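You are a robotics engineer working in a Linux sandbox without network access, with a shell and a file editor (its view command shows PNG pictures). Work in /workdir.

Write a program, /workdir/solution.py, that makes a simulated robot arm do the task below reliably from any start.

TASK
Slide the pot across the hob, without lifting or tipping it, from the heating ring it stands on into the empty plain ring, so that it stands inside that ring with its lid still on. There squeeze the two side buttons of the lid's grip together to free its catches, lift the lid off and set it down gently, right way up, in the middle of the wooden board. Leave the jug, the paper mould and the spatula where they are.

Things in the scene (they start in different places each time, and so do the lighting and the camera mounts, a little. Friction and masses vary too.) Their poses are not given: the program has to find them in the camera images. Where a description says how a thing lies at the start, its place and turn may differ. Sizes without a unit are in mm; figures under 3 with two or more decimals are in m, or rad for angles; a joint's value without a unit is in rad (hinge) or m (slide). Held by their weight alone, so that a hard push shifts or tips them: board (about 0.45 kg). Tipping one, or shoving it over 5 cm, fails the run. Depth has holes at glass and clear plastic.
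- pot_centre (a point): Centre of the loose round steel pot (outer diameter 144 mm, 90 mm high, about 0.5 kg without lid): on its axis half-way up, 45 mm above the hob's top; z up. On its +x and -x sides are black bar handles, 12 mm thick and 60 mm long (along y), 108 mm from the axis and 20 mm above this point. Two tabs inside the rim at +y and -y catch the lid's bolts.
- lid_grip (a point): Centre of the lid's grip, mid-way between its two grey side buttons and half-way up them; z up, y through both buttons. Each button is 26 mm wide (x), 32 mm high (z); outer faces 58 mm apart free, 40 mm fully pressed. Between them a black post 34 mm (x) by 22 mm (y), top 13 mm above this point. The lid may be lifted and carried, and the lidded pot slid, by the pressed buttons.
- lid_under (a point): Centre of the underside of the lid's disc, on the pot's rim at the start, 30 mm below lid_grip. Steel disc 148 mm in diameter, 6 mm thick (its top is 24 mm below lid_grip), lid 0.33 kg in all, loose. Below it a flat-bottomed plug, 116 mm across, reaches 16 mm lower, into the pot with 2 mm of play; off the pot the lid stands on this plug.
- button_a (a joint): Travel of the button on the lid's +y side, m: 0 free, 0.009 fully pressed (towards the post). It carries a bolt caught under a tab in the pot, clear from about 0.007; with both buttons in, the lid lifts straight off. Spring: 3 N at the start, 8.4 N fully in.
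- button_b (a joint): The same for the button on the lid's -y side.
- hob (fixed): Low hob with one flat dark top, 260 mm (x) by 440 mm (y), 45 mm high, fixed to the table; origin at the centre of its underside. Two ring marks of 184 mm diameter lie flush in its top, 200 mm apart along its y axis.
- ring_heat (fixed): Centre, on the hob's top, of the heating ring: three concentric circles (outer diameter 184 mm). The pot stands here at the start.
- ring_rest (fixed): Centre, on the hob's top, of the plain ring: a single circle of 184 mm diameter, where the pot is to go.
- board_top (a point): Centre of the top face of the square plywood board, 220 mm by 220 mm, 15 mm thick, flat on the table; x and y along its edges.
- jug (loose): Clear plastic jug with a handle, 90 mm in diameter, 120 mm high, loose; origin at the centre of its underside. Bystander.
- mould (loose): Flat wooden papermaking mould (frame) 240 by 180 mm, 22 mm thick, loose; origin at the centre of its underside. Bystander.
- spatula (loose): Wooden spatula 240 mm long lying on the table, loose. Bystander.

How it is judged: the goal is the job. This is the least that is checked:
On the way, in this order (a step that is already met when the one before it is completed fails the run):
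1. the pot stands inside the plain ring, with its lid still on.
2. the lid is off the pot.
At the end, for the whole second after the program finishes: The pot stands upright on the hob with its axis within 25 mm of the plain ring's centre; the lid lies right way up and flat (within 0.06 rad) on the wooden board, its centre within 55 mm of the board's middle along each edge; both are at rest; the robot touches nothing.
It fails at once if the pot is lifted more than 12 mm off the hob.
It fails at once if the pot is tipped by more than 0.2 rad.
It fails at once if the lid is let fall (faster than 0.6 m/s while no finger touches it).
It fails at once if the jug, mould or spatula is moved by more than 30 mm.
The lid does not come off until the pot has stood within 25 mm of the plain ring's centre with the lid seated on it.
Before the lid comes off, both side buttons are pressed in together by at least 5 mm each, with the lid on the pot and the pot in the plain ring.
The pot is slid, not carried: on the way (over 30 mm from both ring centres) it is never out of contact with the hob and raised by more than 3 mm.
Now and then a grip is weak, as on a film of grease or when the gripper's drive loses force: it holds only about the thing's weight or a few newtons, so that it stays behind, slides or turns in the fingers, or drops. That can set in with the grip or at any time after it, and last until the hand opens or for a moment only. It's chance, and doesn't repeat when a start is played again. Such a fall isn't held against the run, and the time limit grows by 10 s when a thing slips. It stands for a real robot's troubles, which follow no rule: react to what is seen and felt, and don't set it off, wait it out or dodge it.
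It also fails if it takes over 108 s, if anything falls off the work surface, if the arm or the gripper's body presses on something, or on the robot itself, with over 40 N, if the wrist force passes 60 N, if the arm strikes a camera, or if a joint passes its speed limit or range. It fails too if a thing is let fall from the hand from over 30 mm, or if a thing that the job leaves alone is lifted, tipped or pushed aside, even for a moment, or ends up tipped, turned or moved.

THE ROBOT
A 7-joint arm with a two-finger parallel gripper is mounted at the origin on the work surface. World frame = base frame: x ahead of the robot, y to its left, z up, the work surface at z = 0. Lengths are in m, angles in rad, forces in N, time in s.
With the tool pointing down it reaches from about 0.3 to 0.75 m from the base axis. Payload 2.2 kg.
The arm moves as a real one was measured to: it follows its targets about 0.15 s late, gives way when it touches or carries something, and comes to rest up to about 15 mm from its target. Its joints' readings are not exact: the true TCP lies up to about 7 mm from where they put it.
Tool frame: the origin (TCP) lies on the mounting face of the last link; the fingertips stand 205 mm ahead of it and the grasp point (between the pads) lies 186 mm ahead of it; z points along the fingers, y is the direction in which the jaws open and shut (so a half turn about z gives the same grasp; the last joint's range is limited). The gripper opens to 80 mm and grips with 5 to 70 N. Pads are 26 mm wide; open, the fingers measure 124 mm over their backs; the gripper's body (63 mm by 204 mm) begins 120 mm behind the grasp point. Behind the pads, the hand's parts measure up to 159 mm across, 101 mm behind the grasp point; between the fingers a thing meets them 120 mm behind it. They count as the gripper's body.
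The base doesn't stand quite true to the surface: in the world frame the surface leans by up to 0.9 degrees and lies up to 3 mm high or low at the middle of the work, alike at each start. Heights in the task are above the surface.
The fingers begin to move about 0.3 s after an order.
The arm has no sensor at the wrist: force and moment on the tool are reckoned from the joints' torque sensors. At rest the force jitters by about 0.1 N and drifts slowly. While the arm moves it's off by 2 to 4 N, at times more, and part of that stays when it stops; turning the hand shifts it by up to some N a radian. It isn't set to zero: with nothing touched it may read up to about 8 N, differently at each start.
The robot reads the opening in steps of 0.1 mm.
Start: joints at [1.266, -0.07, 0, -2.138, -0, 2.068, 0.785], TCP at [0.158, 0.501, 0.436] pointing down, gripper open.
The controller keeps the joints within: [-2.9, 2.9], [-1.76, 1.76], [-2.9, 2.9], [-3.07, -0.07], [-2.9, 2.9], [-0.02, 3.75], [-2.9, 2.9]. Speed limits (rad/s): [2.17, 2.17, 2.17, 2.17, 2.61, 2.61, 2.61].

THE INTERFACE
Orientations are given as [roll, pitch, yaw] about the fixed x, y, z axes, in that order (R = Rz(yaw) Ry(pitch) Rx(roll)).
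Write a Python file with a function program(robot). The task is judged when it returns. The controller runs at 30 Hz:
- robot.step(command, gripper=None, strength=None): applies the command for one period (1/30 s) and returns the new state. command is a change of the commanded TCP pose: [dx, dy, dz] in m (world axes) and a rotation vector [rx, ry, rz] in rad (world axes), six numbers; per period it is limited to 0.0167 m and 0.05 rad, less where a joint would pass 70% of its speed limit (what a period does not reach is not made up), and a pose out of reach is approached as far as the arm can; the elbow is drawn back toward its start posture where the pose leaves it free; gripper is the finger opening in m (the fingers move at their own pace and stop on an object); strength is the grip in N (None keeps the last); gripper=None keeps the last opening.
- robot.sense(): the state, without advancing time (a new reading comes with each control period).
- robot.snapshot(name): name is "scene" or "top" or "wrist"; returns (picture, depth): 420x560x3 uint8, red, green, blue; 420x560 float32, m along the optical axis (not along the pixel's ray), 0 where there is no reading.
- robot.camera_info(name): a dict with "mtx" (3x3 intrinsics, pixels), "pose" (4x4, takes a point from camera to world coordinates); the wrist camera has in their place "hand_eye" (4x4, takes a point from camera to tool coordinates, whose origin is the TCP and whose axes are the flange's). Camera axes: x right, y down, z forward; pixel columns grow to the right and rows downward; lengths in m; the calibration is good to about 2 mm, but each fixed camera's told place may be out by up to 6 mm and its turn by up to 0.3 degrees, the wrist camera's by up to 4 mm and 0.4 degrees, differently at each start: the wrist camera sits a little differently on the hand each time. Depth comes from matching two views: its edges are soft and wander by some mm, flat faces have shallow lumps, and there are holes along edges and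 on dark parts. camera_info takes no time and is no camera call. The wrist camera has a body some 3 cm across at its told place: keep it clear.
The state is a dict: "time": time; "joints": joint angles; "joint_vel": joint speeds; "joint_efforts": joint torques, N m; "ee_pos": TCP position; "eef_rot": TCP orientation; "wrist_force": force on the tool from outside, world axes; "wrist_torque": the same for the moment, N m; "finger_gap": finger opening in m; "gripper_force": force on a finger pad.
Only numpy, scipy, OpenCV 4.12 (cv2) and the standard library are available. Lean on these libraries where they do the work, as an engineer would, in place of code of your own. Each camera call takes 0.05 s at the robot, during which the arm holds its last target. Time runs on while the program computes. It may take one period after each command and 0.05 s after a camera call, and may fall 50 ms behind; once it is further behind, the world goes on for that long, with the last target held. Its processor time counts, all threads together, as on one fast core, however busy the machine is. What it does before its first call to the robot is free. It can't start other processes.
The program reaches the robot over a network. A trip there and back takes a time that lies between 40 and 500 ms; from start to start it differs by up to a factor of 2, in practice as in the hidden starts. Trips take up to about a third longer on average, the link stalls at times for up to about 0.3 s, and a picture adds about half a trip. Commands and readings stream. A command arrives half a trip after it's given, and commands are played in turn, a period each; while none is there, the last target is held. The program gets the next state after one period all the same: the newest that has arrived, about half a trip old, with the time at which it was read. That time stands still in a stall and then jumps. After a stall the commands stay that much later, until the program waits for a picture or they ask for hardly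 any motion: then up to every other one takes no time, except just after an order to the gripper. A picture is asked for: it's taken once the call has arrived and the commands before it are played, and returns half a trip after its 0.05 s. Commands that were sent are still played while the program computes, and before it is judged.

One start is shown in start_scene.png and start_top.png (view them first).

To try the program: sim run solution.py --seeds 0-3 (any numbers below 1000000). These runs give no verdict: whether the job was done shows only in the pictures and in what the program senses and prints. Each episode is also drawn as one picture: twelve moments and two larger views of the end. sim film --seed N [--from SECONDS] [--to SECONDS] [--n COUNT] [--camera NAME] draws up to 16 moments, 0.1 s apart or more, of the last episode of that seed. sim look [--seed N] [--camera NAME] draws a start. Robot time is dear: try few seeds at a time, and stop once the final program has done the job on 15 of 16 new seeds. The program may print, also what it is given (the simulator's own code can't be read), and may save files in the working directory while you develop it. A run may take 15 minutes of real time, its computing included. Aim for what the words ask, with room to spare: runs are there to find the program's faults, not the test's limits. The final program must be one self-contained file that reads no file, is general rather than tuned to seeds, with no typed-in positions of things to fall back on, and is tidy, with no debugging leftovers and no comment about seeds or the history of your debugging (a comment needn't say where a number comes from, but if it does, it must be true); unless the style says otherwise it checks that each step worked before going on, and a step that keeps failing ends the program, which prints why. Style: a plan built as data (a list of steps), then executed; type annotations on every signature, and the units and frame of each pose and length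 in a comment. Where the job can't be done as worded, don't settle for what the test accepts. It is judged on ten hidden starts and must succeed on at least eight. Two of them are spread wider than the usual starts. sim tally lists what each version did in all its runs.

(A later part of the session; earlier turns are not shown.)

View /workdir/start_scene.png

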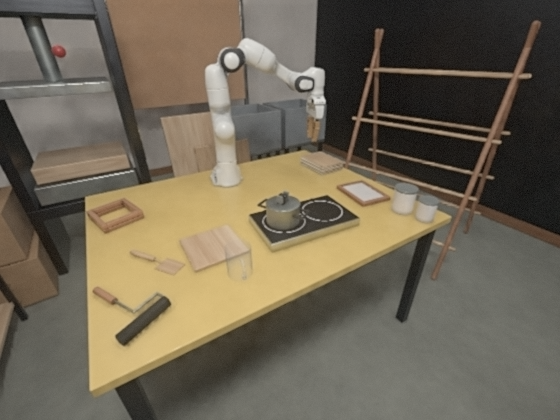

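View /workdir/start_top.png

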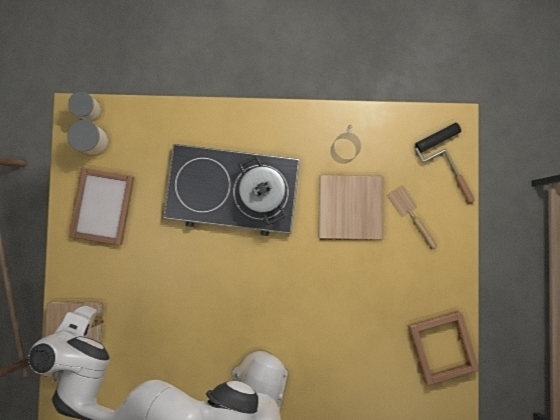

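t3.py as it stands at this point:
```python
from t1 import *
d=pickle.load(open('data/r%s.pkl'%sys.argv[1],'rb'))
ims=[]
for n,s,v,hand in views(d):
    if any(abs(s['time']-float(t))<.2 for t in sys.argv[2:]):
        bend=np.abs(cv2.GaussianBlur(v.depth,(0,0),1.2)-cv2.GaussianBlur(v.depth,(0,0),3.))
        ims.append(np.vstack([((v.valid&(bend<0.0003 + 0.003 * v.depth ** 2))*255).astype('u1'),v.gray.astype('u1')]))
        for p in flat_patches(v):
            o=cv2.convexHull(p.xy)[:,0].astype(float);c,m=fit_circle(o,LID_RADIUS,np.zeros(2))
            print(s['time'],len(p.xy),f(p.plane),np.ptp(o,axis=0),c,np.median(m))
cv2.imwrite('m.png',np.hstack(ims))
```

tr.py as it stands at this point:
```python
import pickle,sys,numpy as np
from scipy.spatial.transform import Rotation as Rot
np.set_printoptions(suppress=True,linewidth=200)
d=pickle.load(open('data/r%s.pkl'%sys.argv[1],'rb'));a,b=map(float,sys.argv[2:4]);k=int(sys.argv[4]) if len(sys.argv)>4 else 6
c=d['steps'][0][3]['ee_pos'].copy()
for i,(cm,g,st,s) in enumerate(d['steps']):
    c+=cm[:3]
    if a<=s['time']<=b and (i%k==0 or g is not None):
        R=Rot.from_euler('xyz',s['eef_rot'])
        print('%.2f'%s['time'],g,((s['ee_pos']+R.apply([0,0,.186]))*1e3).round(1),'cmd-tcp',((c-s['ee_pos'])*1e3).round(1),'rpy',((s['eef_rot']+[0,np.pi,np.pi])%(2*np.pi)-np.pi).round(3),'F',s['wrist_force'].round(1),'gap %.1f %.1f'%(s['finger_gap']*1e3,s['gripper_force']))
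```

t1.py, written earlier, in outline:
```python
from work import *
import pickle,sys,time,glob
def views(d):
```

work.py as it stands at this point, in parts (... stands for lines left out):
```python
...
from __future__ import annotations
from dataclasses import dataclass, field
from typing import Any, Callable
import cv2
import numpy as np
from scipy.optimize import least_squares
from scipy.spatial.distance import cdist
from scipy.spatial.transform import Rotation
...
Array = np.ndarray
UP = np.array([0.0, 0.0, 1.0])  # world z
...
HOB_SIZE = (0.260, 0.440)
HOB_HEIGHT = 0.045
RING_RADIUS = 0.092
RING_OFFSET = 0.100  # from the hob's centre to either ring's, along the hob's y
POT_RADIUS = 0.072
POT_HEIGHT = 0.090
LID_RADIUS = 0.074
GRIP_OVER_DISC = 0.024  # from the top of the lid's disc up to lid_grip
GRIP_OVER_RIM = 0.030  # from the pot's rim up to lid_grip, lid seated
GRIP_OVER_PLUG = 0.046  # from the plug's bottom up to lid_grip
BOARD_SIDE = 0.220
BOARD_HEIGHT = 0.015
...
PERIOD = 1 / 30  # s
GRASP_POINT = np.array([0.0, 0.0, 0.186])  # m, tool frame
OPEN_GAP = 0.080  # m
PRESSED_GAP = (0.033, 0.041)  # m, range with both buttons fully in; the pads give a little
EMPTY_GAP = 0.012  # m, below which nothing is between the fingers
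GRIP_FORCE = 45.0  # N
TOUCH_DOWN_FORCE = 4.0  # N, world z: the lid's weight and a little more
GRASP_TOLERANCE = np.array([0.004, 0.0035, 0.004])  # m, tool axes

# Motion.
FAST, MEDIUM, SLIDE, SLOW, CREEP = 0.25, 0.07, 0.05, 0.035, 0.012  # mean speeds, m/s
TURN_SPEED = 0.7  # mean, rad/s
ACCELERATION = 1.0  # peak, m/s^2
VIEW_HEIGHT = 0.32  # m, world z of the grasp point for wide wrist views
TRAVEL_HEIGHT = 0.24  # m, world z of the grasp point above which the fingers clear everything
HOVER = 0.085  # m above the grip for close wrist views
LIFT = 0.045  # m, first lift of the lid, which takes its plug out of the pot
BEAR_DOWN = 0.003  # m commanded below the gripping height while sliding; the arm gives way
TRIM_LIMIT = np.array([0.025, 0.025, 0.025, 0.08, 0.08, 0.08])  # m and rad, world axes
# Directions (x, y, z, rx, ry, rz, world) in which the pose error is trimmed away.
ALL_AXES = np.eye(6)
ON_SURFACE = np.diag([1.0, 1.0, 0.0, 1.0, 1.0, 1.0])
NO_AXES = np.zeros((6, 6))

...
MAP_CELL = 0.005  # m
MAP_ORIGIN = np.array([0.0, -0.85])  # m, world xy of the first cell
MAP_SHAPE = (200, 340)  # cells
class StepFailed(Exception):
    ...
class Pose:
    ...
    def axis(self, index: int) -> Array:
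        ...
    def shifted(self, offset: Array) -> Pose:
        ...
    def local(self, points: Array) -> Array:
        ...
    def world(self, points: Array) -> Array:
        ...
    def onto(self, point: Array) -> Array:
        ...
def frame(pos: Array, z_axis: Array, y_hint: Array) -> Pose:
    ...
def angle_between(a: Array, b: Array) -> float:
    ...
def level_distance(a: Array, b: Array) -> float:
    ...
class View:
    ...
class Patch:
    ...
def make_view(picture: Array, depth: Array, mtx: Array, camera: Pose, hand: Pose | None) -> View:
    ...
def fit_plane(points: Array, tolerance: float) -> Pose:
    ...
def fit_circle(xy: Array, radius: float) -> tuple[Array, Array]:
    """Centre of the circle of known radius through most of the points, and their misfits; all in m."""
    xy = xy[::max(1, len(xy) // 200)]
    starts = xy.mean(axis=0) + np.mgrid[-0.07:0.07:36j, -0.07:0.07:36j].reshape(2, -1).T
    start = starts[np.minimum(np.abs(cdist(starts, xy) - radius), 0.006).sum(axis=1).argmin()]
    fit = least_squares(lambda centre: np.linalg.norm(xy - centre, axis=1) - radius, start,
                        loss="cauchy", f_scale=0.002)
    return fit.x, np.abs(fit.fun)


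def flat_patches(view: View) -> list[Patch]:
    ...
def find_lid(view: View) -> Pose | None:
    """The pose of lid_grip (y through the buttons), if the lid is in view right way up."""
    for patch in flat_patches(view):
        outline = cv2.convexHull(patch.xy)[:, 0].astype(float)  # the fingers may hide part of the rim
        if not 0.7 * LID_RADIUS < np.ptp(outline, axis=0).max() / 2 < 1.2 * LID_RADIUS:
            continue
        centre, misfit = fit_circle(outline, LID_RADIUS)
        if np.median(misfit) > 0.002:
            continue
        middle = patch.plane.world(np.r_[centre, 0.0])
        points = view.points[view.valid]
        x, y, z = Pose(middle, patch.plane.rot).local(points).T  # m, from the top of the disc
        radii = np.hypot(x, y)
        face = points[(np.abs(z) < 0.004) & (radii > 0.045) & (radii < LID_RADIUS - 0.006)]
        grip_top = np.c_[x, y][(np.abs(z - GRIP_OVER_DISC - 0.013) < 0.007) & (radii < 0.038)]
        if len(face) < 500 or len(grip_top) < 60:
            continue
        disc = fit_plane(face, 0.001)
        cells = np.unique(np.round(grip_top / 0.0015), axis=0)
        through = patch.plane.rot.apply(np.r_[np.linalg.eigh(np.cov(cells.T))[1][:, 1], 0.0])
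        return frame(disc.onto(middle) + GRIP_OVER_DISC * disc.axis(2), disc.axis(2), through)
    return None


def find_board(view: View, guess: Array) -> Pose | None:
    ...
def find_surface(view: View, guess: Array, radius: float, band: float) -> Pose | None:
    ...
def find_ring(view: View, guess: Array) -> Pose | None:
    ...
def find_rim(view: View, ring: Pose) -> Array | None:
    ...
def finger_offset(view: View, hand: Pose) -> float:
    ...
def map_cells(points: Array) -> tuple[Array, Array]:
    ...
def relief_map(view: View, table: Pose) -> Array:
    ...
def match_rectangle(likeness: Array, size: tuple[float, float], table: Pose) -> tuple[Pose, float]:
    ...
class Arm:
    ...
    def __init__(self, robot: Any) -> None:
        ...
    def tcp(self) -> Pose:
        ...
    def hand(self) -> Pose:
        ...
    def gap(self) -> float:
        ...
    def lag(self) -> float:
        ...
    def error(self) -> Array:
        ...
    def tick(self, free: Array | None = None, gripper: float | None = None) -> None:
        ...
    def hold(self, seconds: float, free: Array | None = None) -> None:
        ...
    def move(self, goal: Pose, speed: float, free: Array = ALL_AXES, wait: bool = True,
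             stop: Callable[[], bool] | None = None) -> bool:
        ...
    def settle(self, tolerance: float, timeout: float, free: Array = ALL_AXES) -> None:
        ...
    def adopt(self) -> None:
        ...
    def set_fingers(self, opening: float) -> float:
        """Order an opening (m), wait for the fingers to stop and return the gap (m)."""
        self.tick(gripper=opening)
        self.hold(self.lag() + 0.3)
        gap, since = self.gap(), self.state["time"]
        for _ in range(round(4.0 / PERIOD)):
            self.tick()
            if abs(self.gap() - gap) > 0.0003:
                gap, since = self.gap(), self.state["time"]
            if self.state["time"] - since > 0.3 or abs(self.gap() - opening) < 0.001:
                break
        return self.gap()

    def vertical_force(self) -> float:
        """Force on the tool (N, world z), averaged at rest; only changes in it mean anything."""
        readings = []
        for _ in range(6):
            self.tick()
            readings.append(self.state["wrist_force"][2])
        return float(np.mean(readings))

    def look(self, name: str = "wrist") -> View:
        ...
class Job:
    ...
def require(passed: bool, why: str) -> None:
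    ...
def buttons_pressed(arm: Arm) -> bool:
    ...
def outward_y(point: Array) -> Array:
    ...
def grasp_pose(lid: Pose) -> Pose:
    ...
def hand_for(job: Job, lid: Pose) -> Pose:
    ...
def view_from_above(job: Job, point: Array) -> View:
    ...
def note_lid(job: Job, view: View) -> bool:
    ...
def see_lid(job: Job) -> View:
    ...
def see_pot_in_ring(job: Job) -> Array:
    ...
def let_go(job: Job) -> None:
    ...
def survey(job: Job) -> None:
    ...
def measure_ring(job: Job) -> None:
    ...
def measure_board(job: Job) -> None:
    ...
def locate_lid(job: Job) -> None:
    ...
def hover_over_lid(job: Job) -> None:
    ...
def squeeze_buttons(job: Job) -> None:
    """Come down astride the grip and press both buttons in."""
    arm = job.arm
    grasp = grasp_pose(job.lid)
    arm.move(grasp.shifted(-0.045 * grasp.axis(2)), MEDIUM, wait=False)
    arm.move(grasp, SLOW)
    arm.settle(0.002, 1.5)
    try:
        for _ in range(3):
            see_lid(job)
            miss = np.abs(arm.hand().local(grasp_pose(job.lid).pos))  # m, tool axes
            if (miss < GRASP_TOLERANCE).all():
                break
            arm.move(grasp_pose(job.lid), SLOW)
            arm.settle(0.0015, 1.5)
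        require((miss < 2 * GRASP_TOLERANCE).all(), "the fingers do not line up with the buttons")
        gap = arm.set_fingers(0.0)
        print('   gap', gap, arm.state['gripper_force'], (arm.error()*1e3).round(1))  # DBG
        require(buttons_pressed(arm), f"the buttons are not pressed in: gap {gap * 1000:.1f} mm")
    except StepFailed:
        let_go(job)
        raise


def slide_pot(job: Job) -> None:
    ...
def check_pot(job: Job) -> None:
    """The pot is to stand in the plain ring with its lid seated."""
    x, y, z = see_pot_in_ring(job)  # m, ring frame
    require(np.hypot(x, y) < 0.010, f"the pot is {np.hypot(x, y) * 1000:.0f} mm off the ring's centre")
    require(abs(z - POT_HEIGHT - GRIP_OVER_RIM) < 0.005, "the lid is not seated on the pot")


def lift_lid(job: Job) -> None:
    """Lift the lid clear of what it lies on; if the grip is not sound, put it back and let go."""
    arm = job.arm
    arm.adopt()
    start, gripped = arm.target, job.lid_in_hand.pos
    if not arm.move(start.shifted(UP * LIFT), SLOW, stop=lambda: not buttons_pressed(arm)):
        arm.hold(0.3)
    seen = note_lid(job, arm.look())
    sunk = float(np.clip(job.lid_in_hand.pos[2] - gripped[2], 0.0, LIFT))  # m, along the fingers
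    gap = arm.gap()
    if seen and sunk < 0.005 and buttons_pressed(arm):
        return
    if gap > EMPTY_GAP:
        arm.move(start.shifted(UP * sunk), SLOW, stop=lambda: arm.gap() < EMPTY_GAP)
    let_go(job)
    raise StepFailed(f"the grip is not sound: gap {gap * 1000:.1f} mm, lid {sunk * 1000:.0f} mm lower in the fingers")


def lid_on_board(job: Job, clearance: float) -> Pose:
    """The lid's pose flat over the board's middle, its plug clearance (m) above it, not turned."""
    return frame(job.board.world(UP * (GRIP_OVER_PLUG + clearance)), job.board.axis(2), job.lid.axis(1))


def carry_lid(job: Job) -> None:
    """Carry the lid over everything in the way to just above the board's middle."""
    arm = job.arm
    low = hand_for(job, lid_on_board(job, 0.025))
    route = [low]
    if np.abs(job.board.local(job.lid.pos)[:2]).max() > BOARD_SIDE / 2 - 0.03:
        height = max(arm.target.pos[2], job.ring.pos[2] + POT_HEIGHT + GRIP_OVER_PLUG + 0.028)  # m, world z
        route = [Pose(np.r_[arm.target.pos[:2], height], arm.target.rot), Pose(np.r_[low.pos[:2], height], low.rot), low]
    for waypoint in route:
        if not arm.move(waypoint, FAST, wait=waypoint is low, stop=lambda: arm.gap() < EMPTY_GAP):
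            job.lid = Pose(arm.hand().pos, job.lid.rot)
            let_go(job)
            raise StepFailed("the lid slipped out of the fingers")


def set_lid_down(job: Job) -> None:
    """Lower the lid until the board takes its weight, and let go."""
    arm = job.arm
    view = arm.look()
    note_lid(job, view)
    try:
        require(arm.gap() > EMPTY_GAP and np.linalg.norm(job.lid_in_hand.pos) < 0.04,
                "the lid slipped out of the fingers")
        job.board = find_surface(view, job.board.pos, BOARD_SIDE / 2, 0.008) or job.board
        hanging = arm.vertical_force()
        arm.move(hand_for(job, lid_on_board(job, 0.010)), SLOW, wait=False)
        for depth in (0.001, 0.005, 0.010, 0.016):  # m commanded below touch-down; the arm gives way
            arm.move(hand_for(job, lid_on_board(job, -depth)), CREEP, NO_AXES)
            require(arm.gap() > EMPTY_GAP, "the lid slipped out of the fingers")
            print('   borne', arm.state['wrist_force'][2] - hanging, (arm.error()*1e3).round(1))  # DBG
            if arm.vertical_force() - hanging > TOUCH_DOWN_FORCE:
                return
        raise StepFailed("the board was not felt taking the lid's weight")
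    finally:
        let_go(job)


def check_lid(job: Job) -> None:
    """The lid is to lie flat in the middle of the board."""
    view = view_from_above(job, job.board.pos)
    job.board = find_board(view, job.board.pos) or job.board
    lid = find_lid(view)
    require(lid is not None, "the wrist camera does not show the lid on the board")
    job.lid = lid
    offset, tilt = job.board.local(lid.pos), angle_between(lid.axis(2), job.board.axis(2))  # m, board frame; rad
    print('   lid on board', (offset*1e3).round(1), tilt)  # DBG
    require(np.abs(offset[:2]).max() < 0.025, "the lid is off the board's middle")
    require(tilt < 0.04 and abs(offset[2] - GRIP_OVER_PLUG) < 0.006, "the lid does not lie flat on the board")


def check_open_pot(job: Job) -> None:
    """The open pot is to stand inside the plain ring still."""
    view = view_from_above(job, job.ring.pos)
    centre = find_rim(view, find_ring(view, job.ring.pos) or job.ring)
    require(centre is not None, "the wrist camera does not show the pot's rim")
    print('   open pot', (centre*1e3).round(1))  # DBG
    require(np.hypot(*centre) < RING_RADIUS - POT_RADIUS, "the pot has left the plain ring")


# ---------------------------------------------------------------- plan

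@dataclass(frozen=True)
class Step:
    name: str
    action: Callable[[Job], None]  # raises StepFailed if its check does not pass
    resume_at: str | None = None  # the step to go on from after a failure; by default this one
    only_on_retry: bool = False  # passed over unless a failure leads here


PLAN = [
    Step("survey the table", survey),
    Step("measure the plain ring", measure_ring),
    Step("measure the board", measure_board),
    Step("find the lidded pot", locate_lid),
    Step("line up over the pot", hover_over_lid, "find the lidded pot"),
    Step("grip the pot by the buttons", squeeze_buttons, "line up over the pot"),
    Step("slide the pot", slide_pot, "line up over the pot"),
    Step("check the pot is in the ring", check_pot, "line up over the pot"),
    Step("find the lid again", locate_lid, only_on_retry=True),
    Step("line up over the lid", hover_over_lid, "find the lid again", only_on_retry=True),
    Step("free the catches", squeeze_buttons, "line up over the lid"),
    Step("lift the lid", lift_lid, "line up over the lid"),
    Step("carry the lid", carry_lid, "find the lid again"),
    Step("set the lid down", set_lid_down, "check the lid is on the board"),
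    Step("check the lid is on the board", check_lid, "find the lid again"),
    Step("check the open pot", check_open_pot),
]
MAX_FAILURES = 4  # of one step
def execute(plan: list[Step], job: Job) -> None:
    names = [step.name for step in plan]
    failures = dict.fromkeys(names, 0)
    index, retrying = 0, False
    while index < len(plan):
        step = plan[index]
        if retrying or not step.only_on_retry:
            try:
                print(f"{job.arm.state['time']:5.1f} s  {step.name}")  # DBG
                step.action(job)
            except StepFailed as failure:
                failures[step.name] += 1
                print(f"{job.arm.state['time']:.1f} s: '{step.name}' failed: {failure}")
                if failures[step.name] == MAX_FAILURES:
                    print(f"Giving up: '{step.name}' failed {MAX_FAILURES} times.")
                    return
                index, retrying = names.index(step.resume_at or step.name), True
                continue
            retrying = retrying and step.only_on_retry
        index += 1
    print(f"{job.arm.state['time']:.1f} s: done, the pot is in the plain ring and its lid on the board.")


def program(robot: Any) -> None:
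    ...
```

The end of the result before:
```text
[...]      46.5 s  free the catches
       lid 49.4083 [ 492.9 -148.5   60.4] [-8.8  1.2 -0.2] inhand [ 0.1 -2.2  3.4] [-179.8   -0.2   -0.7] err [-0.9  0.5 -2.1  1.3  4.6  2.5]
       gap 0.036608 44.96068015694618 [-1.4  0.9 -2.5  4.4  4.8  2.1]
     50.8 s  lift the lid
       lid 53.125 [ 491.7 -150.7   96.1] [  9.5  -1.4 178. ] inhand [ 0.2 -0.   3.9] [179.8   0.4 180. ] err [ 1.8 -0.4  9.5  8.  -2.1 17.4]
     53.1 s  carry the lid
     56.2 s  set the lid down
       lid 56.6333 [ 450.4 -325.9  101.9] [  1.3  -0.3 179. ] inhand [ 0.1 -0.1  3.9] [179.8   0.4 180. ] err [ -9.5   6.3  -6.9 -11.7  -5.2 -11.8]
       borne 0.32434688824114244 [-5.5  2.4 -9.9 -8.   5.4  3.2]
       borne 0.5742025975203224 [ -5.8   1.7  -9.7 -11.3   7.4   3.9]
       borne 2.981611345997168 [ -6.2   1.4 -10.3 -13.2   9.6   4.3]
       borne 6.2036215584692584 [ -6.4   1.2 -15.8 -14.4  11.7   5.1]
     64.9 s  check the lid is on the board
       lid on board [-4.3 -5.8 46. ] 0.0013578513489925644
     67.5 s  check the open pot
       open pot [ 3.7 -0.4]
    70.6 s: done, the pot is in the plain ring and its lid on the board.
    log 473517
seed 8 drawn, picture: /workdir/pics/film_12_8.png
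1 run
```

```bash
cd /workdir; OMP_NUM_THREADS=1 python3 t3.py 438352 44.1 70.3 98.6 102.6; OMP_NUM_THREADS=1 python3 t3.py 441568 52.8 >/dev/null; cp m.png m2.png;  OMP_NUM_THREADS=1 python3 t3.py 441568 52.8; OMP_NUM_THREADS=1 python3 t3.py 438352 44.1 70.3 98.6 102.6 >/dev/null; python3 -c "
import cv2,numpy as np
cv2.imwrite('m.png',np.hstack([cv2.imread('m.png'),cv2.imread('m2.png')]))"; sim film --seed 7 --from 37.3 --to 39.5 --n 12 --camera scene; python3 tr.py 478683 32.8 37 4
```

View /workdir/m.png

```text
picture: /workdir/pics/part_0_7.png
32.82 None [655.5 -83.8 176.3] cmd-tcp [-5.   1.2  2.2] rpy [-0.016 -0.023 -0.55 ] F [-0.2 -2.5  1.5] gap 36.7 45.0
32.95 None [655.5 -83.8 176.3] cmd-tcp [-5.1  1.3  2.8] rpy [-0.016 -0.023 -0.551] F [-0.3 -2.4  1.6] gap 36.7 45.0
33.08 None [655.5 -83.8 176.3] cmd-tcp [-5.   1.3  5.7] rpy [-0.016 -0.023 -0.55 ] F [-0.2 -2.6  1.6] gap 36.7 45.0
33.22 None [655.5 -83.8 176.3] cmd-tcp [-5.   1.3 10.4] rpy [-0.016 -0.023 -0.55 ] F [-0.3 -2.4  1.6] gap 36.7 45.0
33.35 None [655.6 -83.8 176.3] cmd-tcp [-5.   1.3 16.7] rpy [-0.016 -0.023 -0.55 ] F [ 0.1 -2.5  0.5] gap 36.7 45.0
33.48 None [655.6 -83.8 176.4] cmd-tcp [-5.   1.2 23.6] rpy [-0.016 -0.023 -0.55 ] F [-0.2 -2.4 -1.8] gap 56.7 3.3
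33.62 None [656.  -83.8 178. ] cmd-tcp [-5.   1.2 22. ] rpy [-0.015 -0.025 -0.55 ] F [-0.1 -3.  -6. ] gap 50.9 5.1
33.75 None [656.7 -83.5 181.1] cmd-tcp [-4.8  0.9 18.9] rpy [-0.013 -0.029 -0.55 ] F [-1.  -2.2 -5.1] gap 50.3 5.0
34.42 None [658.9 -83.2 191.2] cmd-tcp [-4.6  0.3  7.5] rpy [-0.006 -0.042 -0.55 ] F [ 0.1 -2.5 -3.9] gap 50.6 5.0
34.55 None [658.9 -83.2 191.2] cmd-tcp [-5.2  0.2  2.1] rpy [-0.006 -0.042 -0.55 ] F [ 0.2 -2.4 -3.9] gap 50.6 5.0
34.68 None [658.9 -83.2 191.2] cmd-tcp [-5.8  0.1 -4.9] rpy [-0.006 -0.042 -0.55 ] F [ 0.1 -2.5 -3.9] gap 50.6 5.0
34.82 None [658.6 -83.2 190.8] cmd-tcp [-6.2 -0.  -9.9] rpy [-0.006 -0.042 -0.55 ] F [ 0.1 -2.6 -3.4] gap 50.7 5.0
34.95 None [655.7 -83.4 187.5] cmd-tcp [-5.1  0.2 -8.1] rpy [-0.009 -0.035 -0.55 ] F [-0.6 -3.4 -0.7] gap 51.2 4.9
35.08 None [653.8 -84.6 185.5] cmd-tcp [-3.8  1.5 -6.1] rpy [-0.011 -0.032 -0.552] F [ 0.5 -4.1  2.1] gap 50.2 5.0
35.22 None [651.6 -85.5 183.2] cmd-tcp [-2.1  2.7 -3.8] rpy [-0.013 -0.027 -0.554] F [ 0.7 -4.5  4.2] gap 50.0 5.0
35.35 None [651.3 -85.7 182.9] cmd-tcp [-1.1  3.3 -3.5] rpy [-0.013 -0.026 -0.554] F [ 1.3 -3.8  4.2] gap 50.3 5.0
35.42 0.08 [651.3 -85.7 182.9] cmd-tcp [-0.7  3.5 -3.5] rpy [-0.013 -0.026 -0.555] F [ 1.2 -3.9  4.3] gap 50.3 5.0
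35.48 None [651.3 -85.7 182.9] cmd-tcp [-0.7  3.5 -3.5] rpy [-0.013 -0.026 -0.554] F [ 1.2 -3.9  4.2] gap 50.3 5.0
35.62 None [651.3 -85.6 182.9] cmd-tcp [-0.7  3.4 -3.5] rpy [-0.013 -0.026 -0.554] F [ 1.2 -4.   4.2] gap 50.3 5.0
35.75 None [650.8 -84.8 181.6] cmd-tcp [-0.6  2.7 -2.2] rpy [-0.014 -0.024 -0.553] F [ 0.1 -2.5 -0.6] gap 37.0 45.0
35.88 None [649.6 -83.3 177.3] cmd-tcp [-0.7  1.5  2. ] rpy [-0.017 -0.018 -0.551] F [ 1.4 -3.   3.6] gap 36.9 45.0
36.02 None [649.6 -83.6 177.5] cmd-tcp [-0.7  1.5  1.9] rpy [-0.018 -0.019 -0.55 ] F [ 0.3 -3.   2.5] gap 39.9 8.5
36.15 None [649.4 -83.8 177. ] cmd-tcp [-0.6  1.7  2.3] rpy [-0.018 -0.018 -0.55 ] F [-1.2 -3.8 -0.3] gap 52.0 3.9
36.28 None [649.4 -82.7 176.7] cmd-tcp [-0.7  0.8  2.7] rpy [-0.018 -0.017 -0.549] F [-0.1 -2.6  1.4] gap 65.0 0.0
36.42 None [649.4 -82.7 176.7] cmd-tcp [-0.7  0.7  2.7] rpy [-0.018 -0.017 -0.549] F [-0.6 -2.5  1.4] gap 77.6 0.0
36.55 None [649.4 -82.7 176.7] cmd-tcp [-0.5  0.6  3.3] rpy [-0.018 -0.017 -0.549] F [-0.5 -2.7  1.2] gap 79.9 0.0
36.68 None [649.4 -82.7 176.7] cmd-tcp [0.6 0.6 8.1] rpy [-0.018 -0.017 -0.549] F [-0.4 -2.5  1.4] gap 80.0 0.0
36.82 None [649.4 -82.7 176.7] cmd-tcp [ 1.6  0.6 17.2] rpy [-0.018 -0.017 -0.549] F [-0.4 -2.7  1.2] gap 80.0 0.0
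36.95 None [649.5 -82.7 176.7] cmd-tcp [ 2.6  0.7 29.4] rpy [-0.018 -0.017 -0.549] F [-0.4 -2.4  1. ] gap 80.0 0.0
Traceback (most recent call last):
  File "/workdir/t3.py", line 9, in <module>
    o=cv2.convexHull(p.xy)[:,0].astype(float);c,m=fit_circle(o,LID_RADIUS,np.zeros(2))
                                                  ~~~~~~~~~~^^^^^^^^^^^^^^^^^^^^^^^^^^
TypeError: fit_circle() takes 2 positional arguments but 3 were given
Traceback (most recent call last):
  File "/workdir/t3.py", line 9, in <module>
    o=cv2.convexHull(p.xy)[:,0].astype(float);c,m=fit_circle(o,LID_RADIUS,np.zeros(2))
                                                  ~~~~~~~~~~^^^^^^^^^^^^^^^^^^^^^^^^^^
TypeError: fit_circle() takes 2 positional arguments but 3 were given
Traceback (most recent call last):
  File "/workdir/t3.py", line 9, in <module>
    o=cv2.convexHull(p.xy)[:,0].astype(float);c,m=fit_circle(o,LID_RADIUS,np.zeros(2))
                                                  ~~~~~~~~~~^^^^^^^^^^^^^^^^^^^^^^^^^^
TypeError: fit_circle() takes 2 positional arguments but 3 were given
Traceback (most recent call last):
  File "/workdir/t3.py", line 9, in <module>
    o=cv2.convexHull(p.xy)[:,0].astype(float);c,m=fit_circle(o,LID_RADIUS,np.zeros(2))
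                                                  ~~~~~~~~~~^^^^^^^^^^^^^^^^^^^^^^^^^^
TypeError: fit_circle() takes 2 positional arguments but 3 were given
```

```text
read_image /workdir/m.png failed: ret.returncode=1, ret.stderr=b'convert: the picture is 4480x840 pixels; each side may be at most 4096\n'
```

```bash
cd /workdir; sed -i 's/,np.zeros(2))/)/' t3.py; export OMP_NUM_THREADS=1; python3 t3.py 441568 52.8; cp m.png m2.png; python3 t3.py 438352 44.1 70.3 98.6;  python3 -c "
import cv2,numpy as np
cv2.imwrite('m.png',np.hstack([cv2.imread('m.png'),cv2.imread('m2.png')]))"; python3 - <<'E'
from t1 import *
d=pickle.load(open('data/r478683.pkl','rb'))
for n,s,v,hand in views(d):
    if 30<s['time']<41:
        r=find_ring(v,np.array([.659,-.084,.054]));l=r.local(v.points[v.valid]);rad=np.hypot(l[:,0],l[:,1])
        h=l[(rad>.1)&(rad<.12)&(l[:,2]>.05)&(l[:,2]<.1),2];print(s['time'],'handle top',np.percentile(h,80),r.local(find_lid(v).pos))
E
```

View /workdir/m.png

View /workdir/pics/part_0_7.png

```text
52.75 130412 ([495.4, -320.2, 11.1], [-1.7, -0.2, 0.0]) [0.81119558 0.81982073] [0.32464385 0.23959532] 0.03709753813591645
52.75 11289 ([601.0, 34.4, 46.0], [-0.9, 0.7, 0.0]) [0.22240248 0.2129148 ] [ 0.00702412 -0.03035083] 0.0698086513154949
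52.75 16150 ([578.1, -310.3, 26.1], [-1.6, -0.2, -0.0]) [0.26224118 0.26122908] [-0.0697102  -0.05429195] 0.08858984520439925
52.75 8552 ([571.6, -315.8, 48.2], [-1.6, -0.1, 0.0]) [0.1442879  0.14281243] [-0.0052817   0.00101286] 0.0022582814384566052
44.1333 107651 ([496.5, -85.6, 10.6], [-1.6, -0.5, 0.0]) [0.65079498 0.80001709] [-0.30382842 -0.10553528] 0.41692547883320596
44.1333 30710 ([597.8, 137.4, 50.0], [-1.6, -0.4, 0.0]) [0.26545478 0.30344163] [ 0.06107261 -0.0447192 ] 0.15204840396177913
44.1333 10383 ([547.0, -334.7, 33.0], [-1.5, -0.4, 0.0]) [0.23650606 0.12836593] [-0.05661807 -0.00995532] 0.009779563601743896
44.1333 9049 ([569.5, 179.5, 70.3], [-1.5, -0.5, 0.0]) [0.14177679 0.14402921] [-0.00349966  0.00842008] 0.0019210428602062096
44.1333 6800 ([377.3, 347.2, -2.6], [-1.7, -0.6, 0.0]) [0.15861218 0.22489515] [-0.03032009  0.081253  ] 0.0065129541048906045
70.3083 138822 ([498.4, -384.3, 14.3], [-1.7, 0.1, 0.0]) [0.81691477 0.80505538] [-0.22381814 -0.22127468] 0.29511243815056276
70.3083 16222 ([542.0, -406.9, 29.9], [-1.7, 0.1, 0.0]) [0.25277715 0.25265031] [0.0424149  0.07456873] 0.09459354377683973
70.3083 8667 ([537.6, -408.6, 51.8], [-1.7, 0.2, 0.0]) [0.1421624  0.14354258] [-0.00639385  0.00463221] 0.002121303758565757
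98.6 139415 ([497.8, -385.8, 14.3], [-1.8, 0.1, 0.0]) [0.81262943 0.81317389] [-0.3016315  -0.19125296] 0.3408708040275197
98.6 16525 ([545.7, -406.4, 29.8], [-1.8, 0.1, 0.0]) [0.25345048 0.25290666] [ 0.01586912 -0.06784391] 0.08118496577966179
98.6 8792 ([532.6, -412.0, 51.9], [-1.8, 0.2, 0.0]) [0.14369162 0.14333911] [-0.00438724  0.00167083] 0.0019295418608036435
31.3833 handle top 0.07093052117183932 [-0.00275202 -0.00151599  0.1201192 ]
34.2417 handle top 0.07856692001987715 [-0.00055947 -0.00245259  0.13473775]
40.1083 handle top 0.07088001919787999 [-0.00949595 -0.00315126  0.12011809]
```

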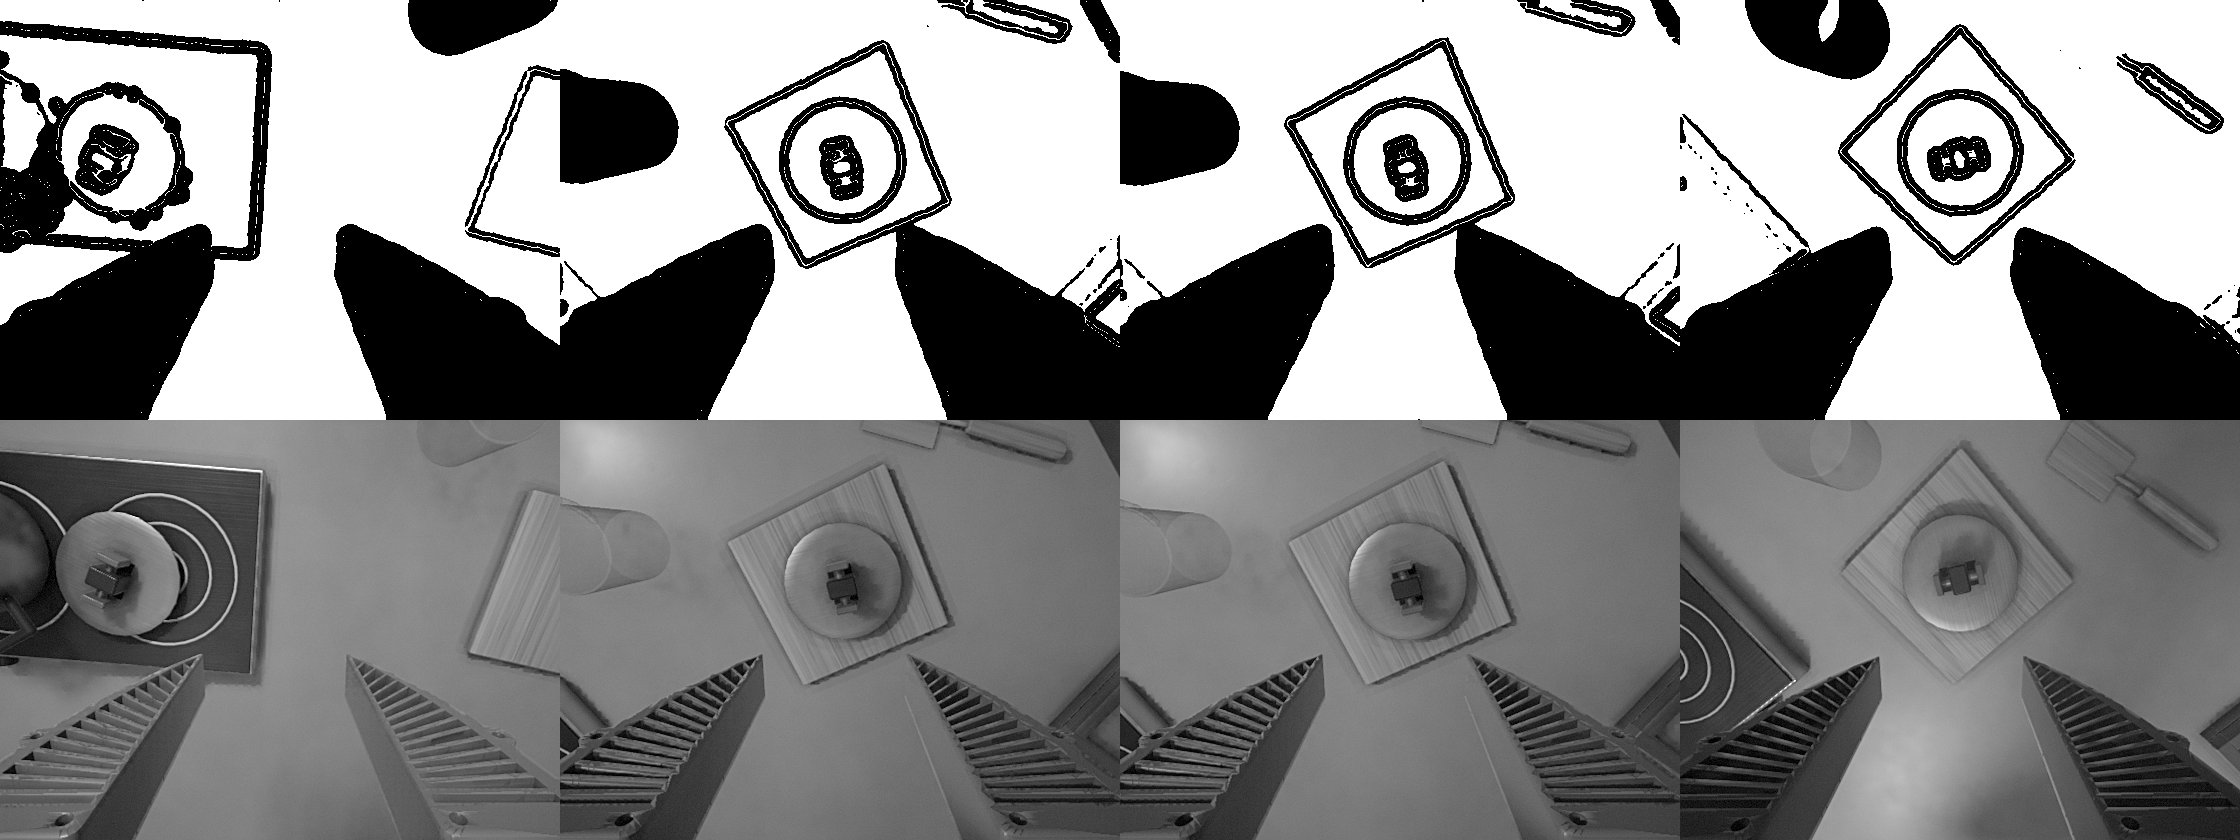

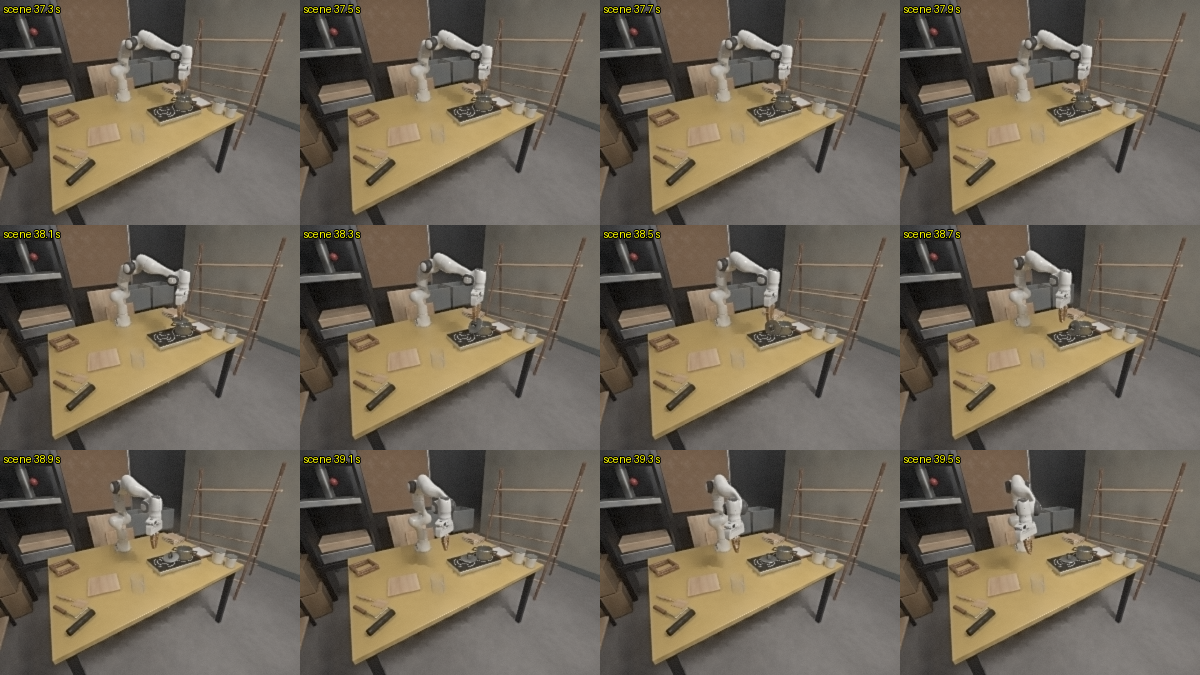

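```bash
cd /workdir; python3 - <<'E'
s=open('work.py').read()
def rep(a,b):
    global s
    assert s.count(a)==1,a
    s=s.replace(a,b)
def between(a,b,new):
    global s
    i=s.index(a);j=s.index(b,i)
    s=s[:i]+new+s[j:]
rep("if np.median(misfit) > 0.002:","if np.median(misfit) > 0.0045:")
rep("f_scale=0.002","f_scale=0.003")
between('''        self.tick(gripper=opening)''',"    def vertical_force",'''        first, gap, since = self.gap(), self.gap(), self.state["time"]
        self.tick(gripper=opening)
        for _ in range(round(4.0 / PERIOD)):
            self.tick()
            if abs(self.gap() - gap) > 0.0003:
                gap, since = self.gap(), self.state["time"]
            if abs(self.gap() - opening) < 0.001 or (gap != first and self.state["time"] - since > 0.3):
                break
        return self.gap()

''')
rep('''    arm.move(grasp.shifted(-0.045 * grasp.axis(2)), MEDIUM, wait=False)
    arm.move(grasp, SLOW)
    arm.settle(0.002, 1.5)
    try:
''','''    unloaded = arm.state["wrist_force"][2]  # N, world z
    arm.move(grasp.shifted(-0.045 * grasp.axis(2)), MEDIUM, wait=False)
    try:
        clear = arm.move(grasp, SLOW, stop=lambda: arm.state["wrist_force"][2] - unloaded > BLOCKED_FORCE)
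        require(clear, "the fingers met something on the way down")
        arm.settle(0.002, 1.0)
''')
rep("GRASP_TOLERANCE =","BLOCKED_FORCE = 14.0  # N, world z: more than a brush or the reading's own error\nGRASP_TOLERANCE =")
between("def lift_lid(","def lid_on_board(",'''def lift_lid(job: Job) -> None:
    """Lift the lid clear of what it lies on; if the grip is not sound, put it back and let go."""
    arm = job.arm
    arm.adopt()
    start, gripped = arm.target, job.lid_in_hand.pos
    aside = job.ring.onto(job.lid.pos) - job.ring.pos  # m, world
    beside_pot = POT_RADIUS + LID_RADIUS / 2 < np.linalg.norm(aside) < 0.2
    aside *= 0.03 / np.linalg.norm(aside) if beside_pot else 0.0  # out from under the pot's handles

    def slack() -> bool:
        return not buttons_pressed(arm)

    # Creep while the bolts pass the tabs: should the grip slacken there, they take the pot along.
    sound = (arm.move(start.shifted(UP * UNPLUG), CREEP, wait=False, stop=slack)
             and arm.move(start.shifted(UP * LIFT + aside), SLOW, stop=slack))
    seen = sound and note_lid(job, arm.look())
    sunk = float(np.clip(job.lid_in_hand.pos[2] - gripped[2], 0.0, LIFT))  # m, along the fingers
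    gap = arm.gap()  # m
    if seen and sunk < 0.005 and buttons_pressed(arm):
        return
    if gap > EMPTY_GAP:
        arm.move(start.shifted(UP * sunk), SLOW, stop=lambda: arm.gap() < EMPTY_GAP)
    let_go(job)
    raise StepFailed(f"the grip is not sound: gap {gap * 1000:.1f} mm, lid {sunk * 1000:.0f} mm lower in the fingers")


''')
rep("LIFT = 0.045  # m, first lift of the lid, which takes its plug out of the pot\n","UNPLUG = 0.022  # m up from the gripping height, over which the bolts pass the tabs\nLIFT = 0.045  # m up from the gripping height, which takes the plug clear of the pot\n")
rep("0.035, 0.012  # mean","0.035, 0.010  # mean")
rep("if np.abs(job.board.local(job.lid.pos)[:2]).max() > BOARD_SIDE / 2 - 0.03:","if level_distance(job.lid.pos, job.board.pos) > BOARD_SIDE / 2 - 0.03:")
rep('''        hanging = arm.vertical_force()
        arm.move(hand_for(job, lid_on_board(job, 0.010)), SLOW, wait=False)
        for depth in (0.001, 0.005, 0.010, 0.016):''','''        hanging = arm.vertical_force()
        arm.adopt()
        arm.move(hand_for(job, lid_on_board(job, 0.008)), SLOW, wait=False)
        for depth in (0.004, 0.008, 0.013, 0.019):''')
between("def check_lid(","def check_open_pot(",'''def check_lid(job: Job) -> None:
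    """The lid is to lie flat in the middle of the board."""
    view = see_lid(job)
    job.board = (find_board(view, job.board.pos) or find_surface(view, job.board.pos, BOARD_SIDE / 2, 0.008)
                 or job.board)
    x, y, z = job.board.local(job.lid.pos)  # m, board frame
    tilt = angle_between(job.lid.axis(2), job.board.axis(2))  # rad
    print('   lid on board', np.round([x*1e3, y*1e3, z*1e3], 1), tilt, find_board(view, job.board.pos) is not None)  # DBG
    require(np.hypot(x, y) < 0.025, f"the lid is {np.hypot(x, y) * 1000:.0f} mm off the board's middle")
    require(tilt < 0.04 and abs(z - GRIP_OVER_PLUG) < 0.006, "the lid does not lie flat on the board")


''')
rep('''    only_on_retry: bool = False  # passed over unless a failure leads here
''','''    only_on_retry: bool = False  # passed over unless a failure leads here
    latest: float = np.inf  # s; the program ends rather than begin the step after this time
''')
rep('check_open_pot),','check_open_pot, latest=101.0),')
rep('''        if retrying or not step.only_on_retry:
''','''        if job.arm.state["time"] > step.latest:
            print(f"Stopping: no time is left to {step.name}.")
            return
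        if retrying or not step.only_on_retry:
''')
open('work.py','w').write(s)
E
echo 0 > k.txt; (cat work.py; echo "FAULTS=[('weak',2,-0.008),('drop',2,-0.03),('drop',2,0.06)]"; cat inj.py logw.py) > dev.py; for i in 9 10 11; do sim run dev.py --seeds $i; done
```

```text
seed 9: ran (65.23 s, 0.89 s of it while the program computed)
  peaks (forces smoothed over 0.04 s; joint_speed as a share of its limit): {'wrist_N': 6.34, 'joint_speed': 0.38}
  printed:
    fault ('weak', 2, -0.008)
      0.0 s  survey the table
      0.3 s  measure the plain ring
       ring [665.1 -84.   52.8] [ 0.        -0.0018051  0.       ] 0.44166666666666665
      4.5 s  measure the board
       board [ 430.  -385.    21.8] [ 420.9 -400.2   27.4]
      7.0 s  find the lidded pot
     10.1 s  line up over the pot
       lid 12.75 [650.  125.8 171.1] [-1.3 -1.2 -5.8] inhand [-8.7 -0.5 85.9] [-179.5   -0.5   -1.4] err [-3.6  0.9 -0.6  8.4  6.1 -0.9]
     12.8 s  grip the pot by the buttons
       lid 16.6333 [650.4 128.1 170.3] [-1.3 -1.2 -5.9] inhand [ 1.8 -3.4  1.3] [-1.8e+02 -1.0e-01  2.0e-01] err [ 1.8  0.8  0.5 -0.5  1.  -2.6]
       gap 0.036608 44.99587073922157 [ 1.   0.1  0.1 -2.4  2.5 -1. ]
     18.0 s  slide the pot
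       lid 23.5917 [664.8 -84.8 173.5] [  1.5   1.1 174.2] inhand [ 2.1 -0.2  1.3] [-179.7    0.6  180. ] err [ 1.1 -1.6 -1.3  1.3  5.8  1.7]
       ring again [ 4.  -1.   0.8]
       pot in ring [ -2.5  -3.2 119.9]
     26.3 s  check the pot is in the ring
       lid 26.7667 [666.9 -85.9 173.5] [-1.5 -1.  -7.5] inhand [ 5.1  0.5 81.4] [179.2  -0.5   1.6] err [ 2.1 -0.8  3.7 -7.7  3.7  2.3]
       ring again [-2.  -1.  -0.1]
       pot in ring [  1.5  -3.4 120. ]
     26.8 s  free the catches
       lid 30.7083 [664.8 -84.  173.9] [-1.5 -0.9 -5.2] inhand [-1.1 -1.   0.6] [-180.    -0.    -2.4] err [ 1.2 -0.7 -0.1 -0.2 -0.2  2. ]
       gap 0.036736 44.93013381958008 [ 1.4 -0.9 -0.4  0.6  0.6  0.9]
     32.2 s  lift the lid
    INJECT weak 33.0833
    37.0 s: 'lift the lid' failed: the grip is not sound: gap 56.2 mm, lid 0 mm lower in the fingers
     37.0 s  line up over the lid
       lid 39.2333 [666.8 -86.5 173.1] [-1.5 -1.  -6.4] inhand [ 3.5  2.8 87.9] [-179.9   -0.     1.3] err [ 1.3 -0.9 -0.9  2.1  0.4 -2. ]
     39.2 s  free the catches
       lid 43.0833 [662.9 -84.7 173.7] [-1.5 -1.  -6.5] inhand [-3.1 -1.5 -0. ] [-179.9    0.    -0. ] err [ 1.   0.1  0.3  1.2 -0.8  3. ]
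       gap 0.036736 44.99732494354248 [ 1.1 -0.  -0.   1.1  0.6  3.1]
     44.6 s  lift the lid
       lid 48.4333 [655.7 -86.  215. ] [  1.5   1.  173.3] inhand [-1.9  0.4  0.6] [179.9   0.  180. ] err [ 8.  -0.7  3.5 -0.2 -0.1  2. ]
     48.4 s  carry the lid
     51.7 s  set the lid down
       lid 52.2 [ 422.1 -399.3   97.1] [  1.9   1.3 174.6] inhand [-2.6  0.2  0.6] [179.9   0.  180. ] err [ -2.1   1.8   1.2   0.1  15.3 -22.4]
       borne 1.1251734806582414 [ -0.1  -3.8  -4.9 -15.4   6.6   0.2]
       borne 3.8999728190768286 [ -0.3  -3.7  -8.6 -14.7   7.3  -2.6]
       borne 7.798364925622881 [ -0.9  -3.4 -13.  -12.6   8.4  -2. ]
     59.9 s  check the lid is on the board
       lid 60.3417 [ 421.9 -398.2   73. ] [-1.7 -0.5 -6.5] inhand [ 0.3 -1.9 76.6] [-179.8   -0.7    1.1] err [ 2.4  0.6 -4.1  6.   8.9 -1. ]
       lid on board [ 1.2  0.6 45.9] 0.0008143957751350365 False
     60.3 s  check the open pot
       open pot [ 3.6 -3.9]
    63.7 s: done, the pot is in the plain ring and its lid on the board.
    log 451937
seed 9 drawn, picture: /workdir/pics/film_13_9.png
1 run
seed 10: ran (98.95 s, 2.12 s of it while the program computed)
  peaks (forces smoothed over 0.04 s; joint_speed as a share of its limit): {'wrist_N': 28.26, 'joint_speed': 0.61}
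  printed:
    fault ('drop', 2, -0.03)
      0.0 s  survey the table
      0.3 s  measure the plain ring
       ring [668.6 173.8  47.3] [0.         0.00230984 0.        ] 0.4361333333333334
      3.9 s  measure the board
       board [ 515.  -330.    18.3] [ 519.1 -338.9   23.9]
      7.0 s  find the lidded pot
      9.3 s  line up over the pot
       lid 11.9917 [649.9 -17.8 169.4] [ -0.9  -1.3 -28.9] inhand [-6.8  0.4 88.7] [-179.9   -0.2   -0.4] err [-5.3  0.9 -2.3  2.5  2.4  3. ]
     12.0 s  grip the pot by the buttons
       lid 15.7417 [649.  -16.2 169.3] [ -0.8  -1.2 -29. ] inhand [-0.5 -1.4  1.3] [-1.798e+02 -1.000e-01 -1.000e-01] err [ 1.1 -0.2 -0.2  2.1  0.7  2.4]
       gap 0.036608 44.997805058956146 [ 0.8  0.  -0.4  2.4  1.8  2.3]
     17.2 s  slide the pot
       lid 22.3 [666.3 168.  167.4] [  0.5   1.3 150.9] inhand [-0.7 -0.5  1.2] [ 179.4   -0.  -180. ] err [ 1.9  4.9 -3.   1.  -4.4  1.2]
       ring again [1.  2.  0.1]
       pot in ring [ -1.4 -10.1 119.9]
       lid 23.625 [670.  177.1 167.3] [  0.5   1.3 151.1] inhand [-0.6 -0.4  1.2] [179.5   0.  180. ] err [ 1.5  3.4 -3.   0.3 -2.3 -2.4]
       ring again [-0.  -2.   0.1]
       pot in ring [  2.4   1.  119.9]
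     26.3 s  check the pot is in the ring
       lid 26.8167 [674.1 178.2 167.6] [ -0.5  -1.4 -30.4] inhand [ 1.1  1.2 78.3] [-179.2   -0.3    1.4] err [-2.  -0.2  4.7  7.5 -0.8 -0.8]
       ring again [ 1.  -2.   0.3]
       pot in ring [  5.5   3.9 119.9]
     26.8 s  free the catches
       lid 30.6667 [671.4 179.9 168.1] [ -0.5  -1.3 -29.2] inhand [-2.9 -0.3  0.2] [-1.799e+02 -1.000e-01 -1.600e+00] err [ 0.4 -0.   0.2  0.4  0.6  6.1]
       gap 0.036736 44.94552791118622 [ 0.7  0.2 -0.1 -0.1  1.2  6.5]
     32.1 s  lift the lid
    INJECT drop 34.5417
    36.7 s: 'lift the lid' failed: the fingers do not open
     36.7 s  line up over the lid
       lid 39.3667 [704.3 232.5 236.1] [ 14.    2.1 121.8] inhand [  4.1 -58.4  16.2] [-166.    -0.8 -150.8] err [-2.2 -2.2  1.2  0.9 -2.7 -3.6]
     39.4 s  free the catches
       lid 43.8083 [722.2 247.  201.1] [ 19.4   5.7 101.6] inhand [  4.4 -59.9  15.7] [-172.7    2.6 -156.4] err [ 29.9  12.    6.1  12.9  -0.3 -58.5]
    52.0 s: 'free the catches' failed: the wrist camera does not show the lid right way up
     52.0 s  line up over the lid
    54.2 s: 'line up over the lid' failed: the wrist camera does not show the lid right way up
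     54.2 s  find the lid again
     57.3 s  line up over the lid
    60.8 s: 'line up over the lid' failed: the wrist camera does not show the lid right way up
     60.8 s  find the lid again
    70.4 s: 'find the lid again' failed: the lid is nowhere to be seen right way up
     70.4 s  find the lid again
    79.4 s: 'find the lid again' failed: the lid is nowhere to be seen right way up
     79.4 s  find the lid again
    88.3 s: 'find the lid again' failed: the lid is nowhere to be seen right way up
     88.3 s  find the lid again
    97.4 s: 'find the lid again' failed: the lid is nowhere to be seen right way up
    Giving up: 'find the lid again' failed 4 times.
    log 478382
seed 10 drawn, picture: /workdir/pics/film_14_10.png
1 run
seed 11: ran (70.26 s, 1.62 s of it while the program computed)
  peaks (forces smoothed over 0.04 s; joint_speed as a share of its limit): {'wrist_N': 6.91, 'joint_speed': 0.39}
  printed:
    fault ('drop', 2, 0.06)
      0.0 s  survey the table
      0.3 s  measure the plain ring
       ring [498.   21.4  50.1] [ 0.         -0.00138555  0.        ] 0.43056666666666665
      3.8 s  measure the board
       board [ 515.  -340.    23.7] [ 521.9 -345.7   24.2]
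      6.2 s  find the lidded pot
      9.4 s  line up over the pot
       lid 11.6083 [521.7 220.8 167. ] [-1.6 -0.7  5.8] inhand [-3.4 -1.7 86.1] [-179.9   -0.2    0.5] err [-2.7 -1.  -0.2  1.   1.  -3.6]
     11.6 s  grip the pot by the buttons
       lid 15.475 [518.7 222.7 166.1] [-1.5 -0.7  6. ] inhand [-2.4 -2.7  2. ] [-1.798e+02 -1.000e-01 -3.000e-01] err [ 0.4  0.6 -0.1  0.8  0.2  3. ]
       gap 0.036736 44.99465212225914 [-0.2  0.4 -0.4  1.5  2.8  1.8]
     16.9 s  slide the pot
       lid 22.2167 [499.3  22.  168.7] [   1.7    0.5 -174.2] inhand [-2.5  0.4  1.8] [179.9   0.4 180. ] err [-0.6 -3.5  0.8  1.1 -0.8 -0.7]
       ring again [ 1.   4.  -1.4]
       pot in ring [  1.7  -6.9 119.8]
       lid 23.5333 [499.3  22.6 168.7] [   1.7    0.4 -174.2] inhand [-2.3 -0.1  1.8] [179.9   0.5 180. ] err [-0.8 -0.3  0.7  1.8  1.3 -1.3]
       ring again [0. 0. 0.]
       pot in ring [  1.7  -6.2 119.8]
       lid 24.8417 [498.6  24.3 168.7] [   1.7    0.4 -174. ] inhand [-2.2  0.   1.8] [179.9   0.5 180. ] err [-0.4  0.6  0.7  2.5  1.3 -5.3]
       ring again [ 0.  0. -0.]
       pot in ring [  0.9  -4.5 119.9]
     27.6 s  check the pot is in the ring
       lid 28.05 [499.7  22.9 169. ] [-1.8 -0.4  5.2] inhand [ 1.5  2.2 82.2] [179.8  -1.2   0.6] err [ 3.5  0.6  5.1 -1.4 13.5 -1.5]
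       ring again [ 1.  -2.   0.3]
       pot in ring [  1.1  -4.1 119.8]
     28.1 s  free the catches
       lid 31.9667 [497.5  24.8 169.3] [-1.8 -0.5  5.6] inhand [-2.1 -1.9  0.6] [ 1.799e+02 -1.000e-01 -5.000e-01] err [-0.1 -0.1  0.  -3.4  3.   1.3]
       gap 0.036608 44.98703375458717 [ 0.3 -0.2 -0.3 -3.5  3.9  1.9]
     33.4 s  lift the lid
       lid 37.2417 [492.4  22.2 209.8] [   1.8    0.5 -175. ] inhand [-1.2  0.3  1.5] [-179.9    0.2  180. ] err [5.8 0.5 4.  1.5 1.4 1.5]
     37.2 s  carry the lid
    INJECT drop 37.975
    40.1 s: 'carry the lid' failed: the fingers do not open
     40.1 s  find the lid again
     42.8 s  line up over the lid
       lid 45.7917 [ 516.1 -253.5   69.8] [-2.  -0.2  2.1] inhand [ 1.9 -3.1 81.9] [-179.8    0.2    1. ] err [-1.7  0.7  1.6  1.9  4.1 -2. ]
     45.8 s  free the catches
       lid 48.6583 [ 516.1 -252.8   68.9] [-1.9 -0.4  0.7] inhand [ 0.6 -0.6  3.9] [-1.799e+02 -1.000e-01  1.200e+00] err [ 0.6 -0.1 -2.  -0.2  4.3  3.8]
       gap 0.036608 44.99506205320358 [ 0.2  0.2 -2.3  0.5  5.   4.3]
     50.1 s  lift the lid
       lid 53.9 [ 513.  -252.6  105.4] [ 1.900e+00 -1.000e-01 -1.782e+02] inhand [1.1 0.3 4.4] [179.9   0.3 180. ] err [ 4.  -1.5  8.3  0.5 -5.6  1.2]
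     53.9 s  carry the lid
     56.6 s  set the lid down
       lid 57.075 [ 533.8 -350.7  103.3] [   1.2   -0.7 -177.8] inhand [0.8 1.1 4.4] [ 179.9    0.2 -180. ] err [-12.1   6.4  -8.1  -8.1 -11.6  -6.6]
       borne 0.7118903071835412 [ 2.7 -3.1 -4.  -4.1  6.3  1.4]
       borne 3.710631772074725 [ 2.4 -3.2 -7.3 -4.6  7.8  1.6]
       borne 8.439592557325916 [  2.4  -3.4 -12.   -5.1   8.6   1.9]
     65.0 s  check the lid is on the board
       lid 65.4167 [ 519.3 -342.4   70.4] [-2.  -0.1  0.8] inhand [ 1.3  2.  80. ] [180.   -1.7   1.1] err [ 3.7 -2.2 -2.8 -4.9 14.1  4. ]
       lid on board [-2.5  1.7 45.9] 0.0011641004903479777 False
     65.4 s  check the open pot
       open pot [ 2.  -8.2]
    68.7 s: done, the pot is in the plain ring and its lid on the board.
    log 448537
seed 11 drawn, picture: /workdir/pics/film_15_11.png
1 run
```

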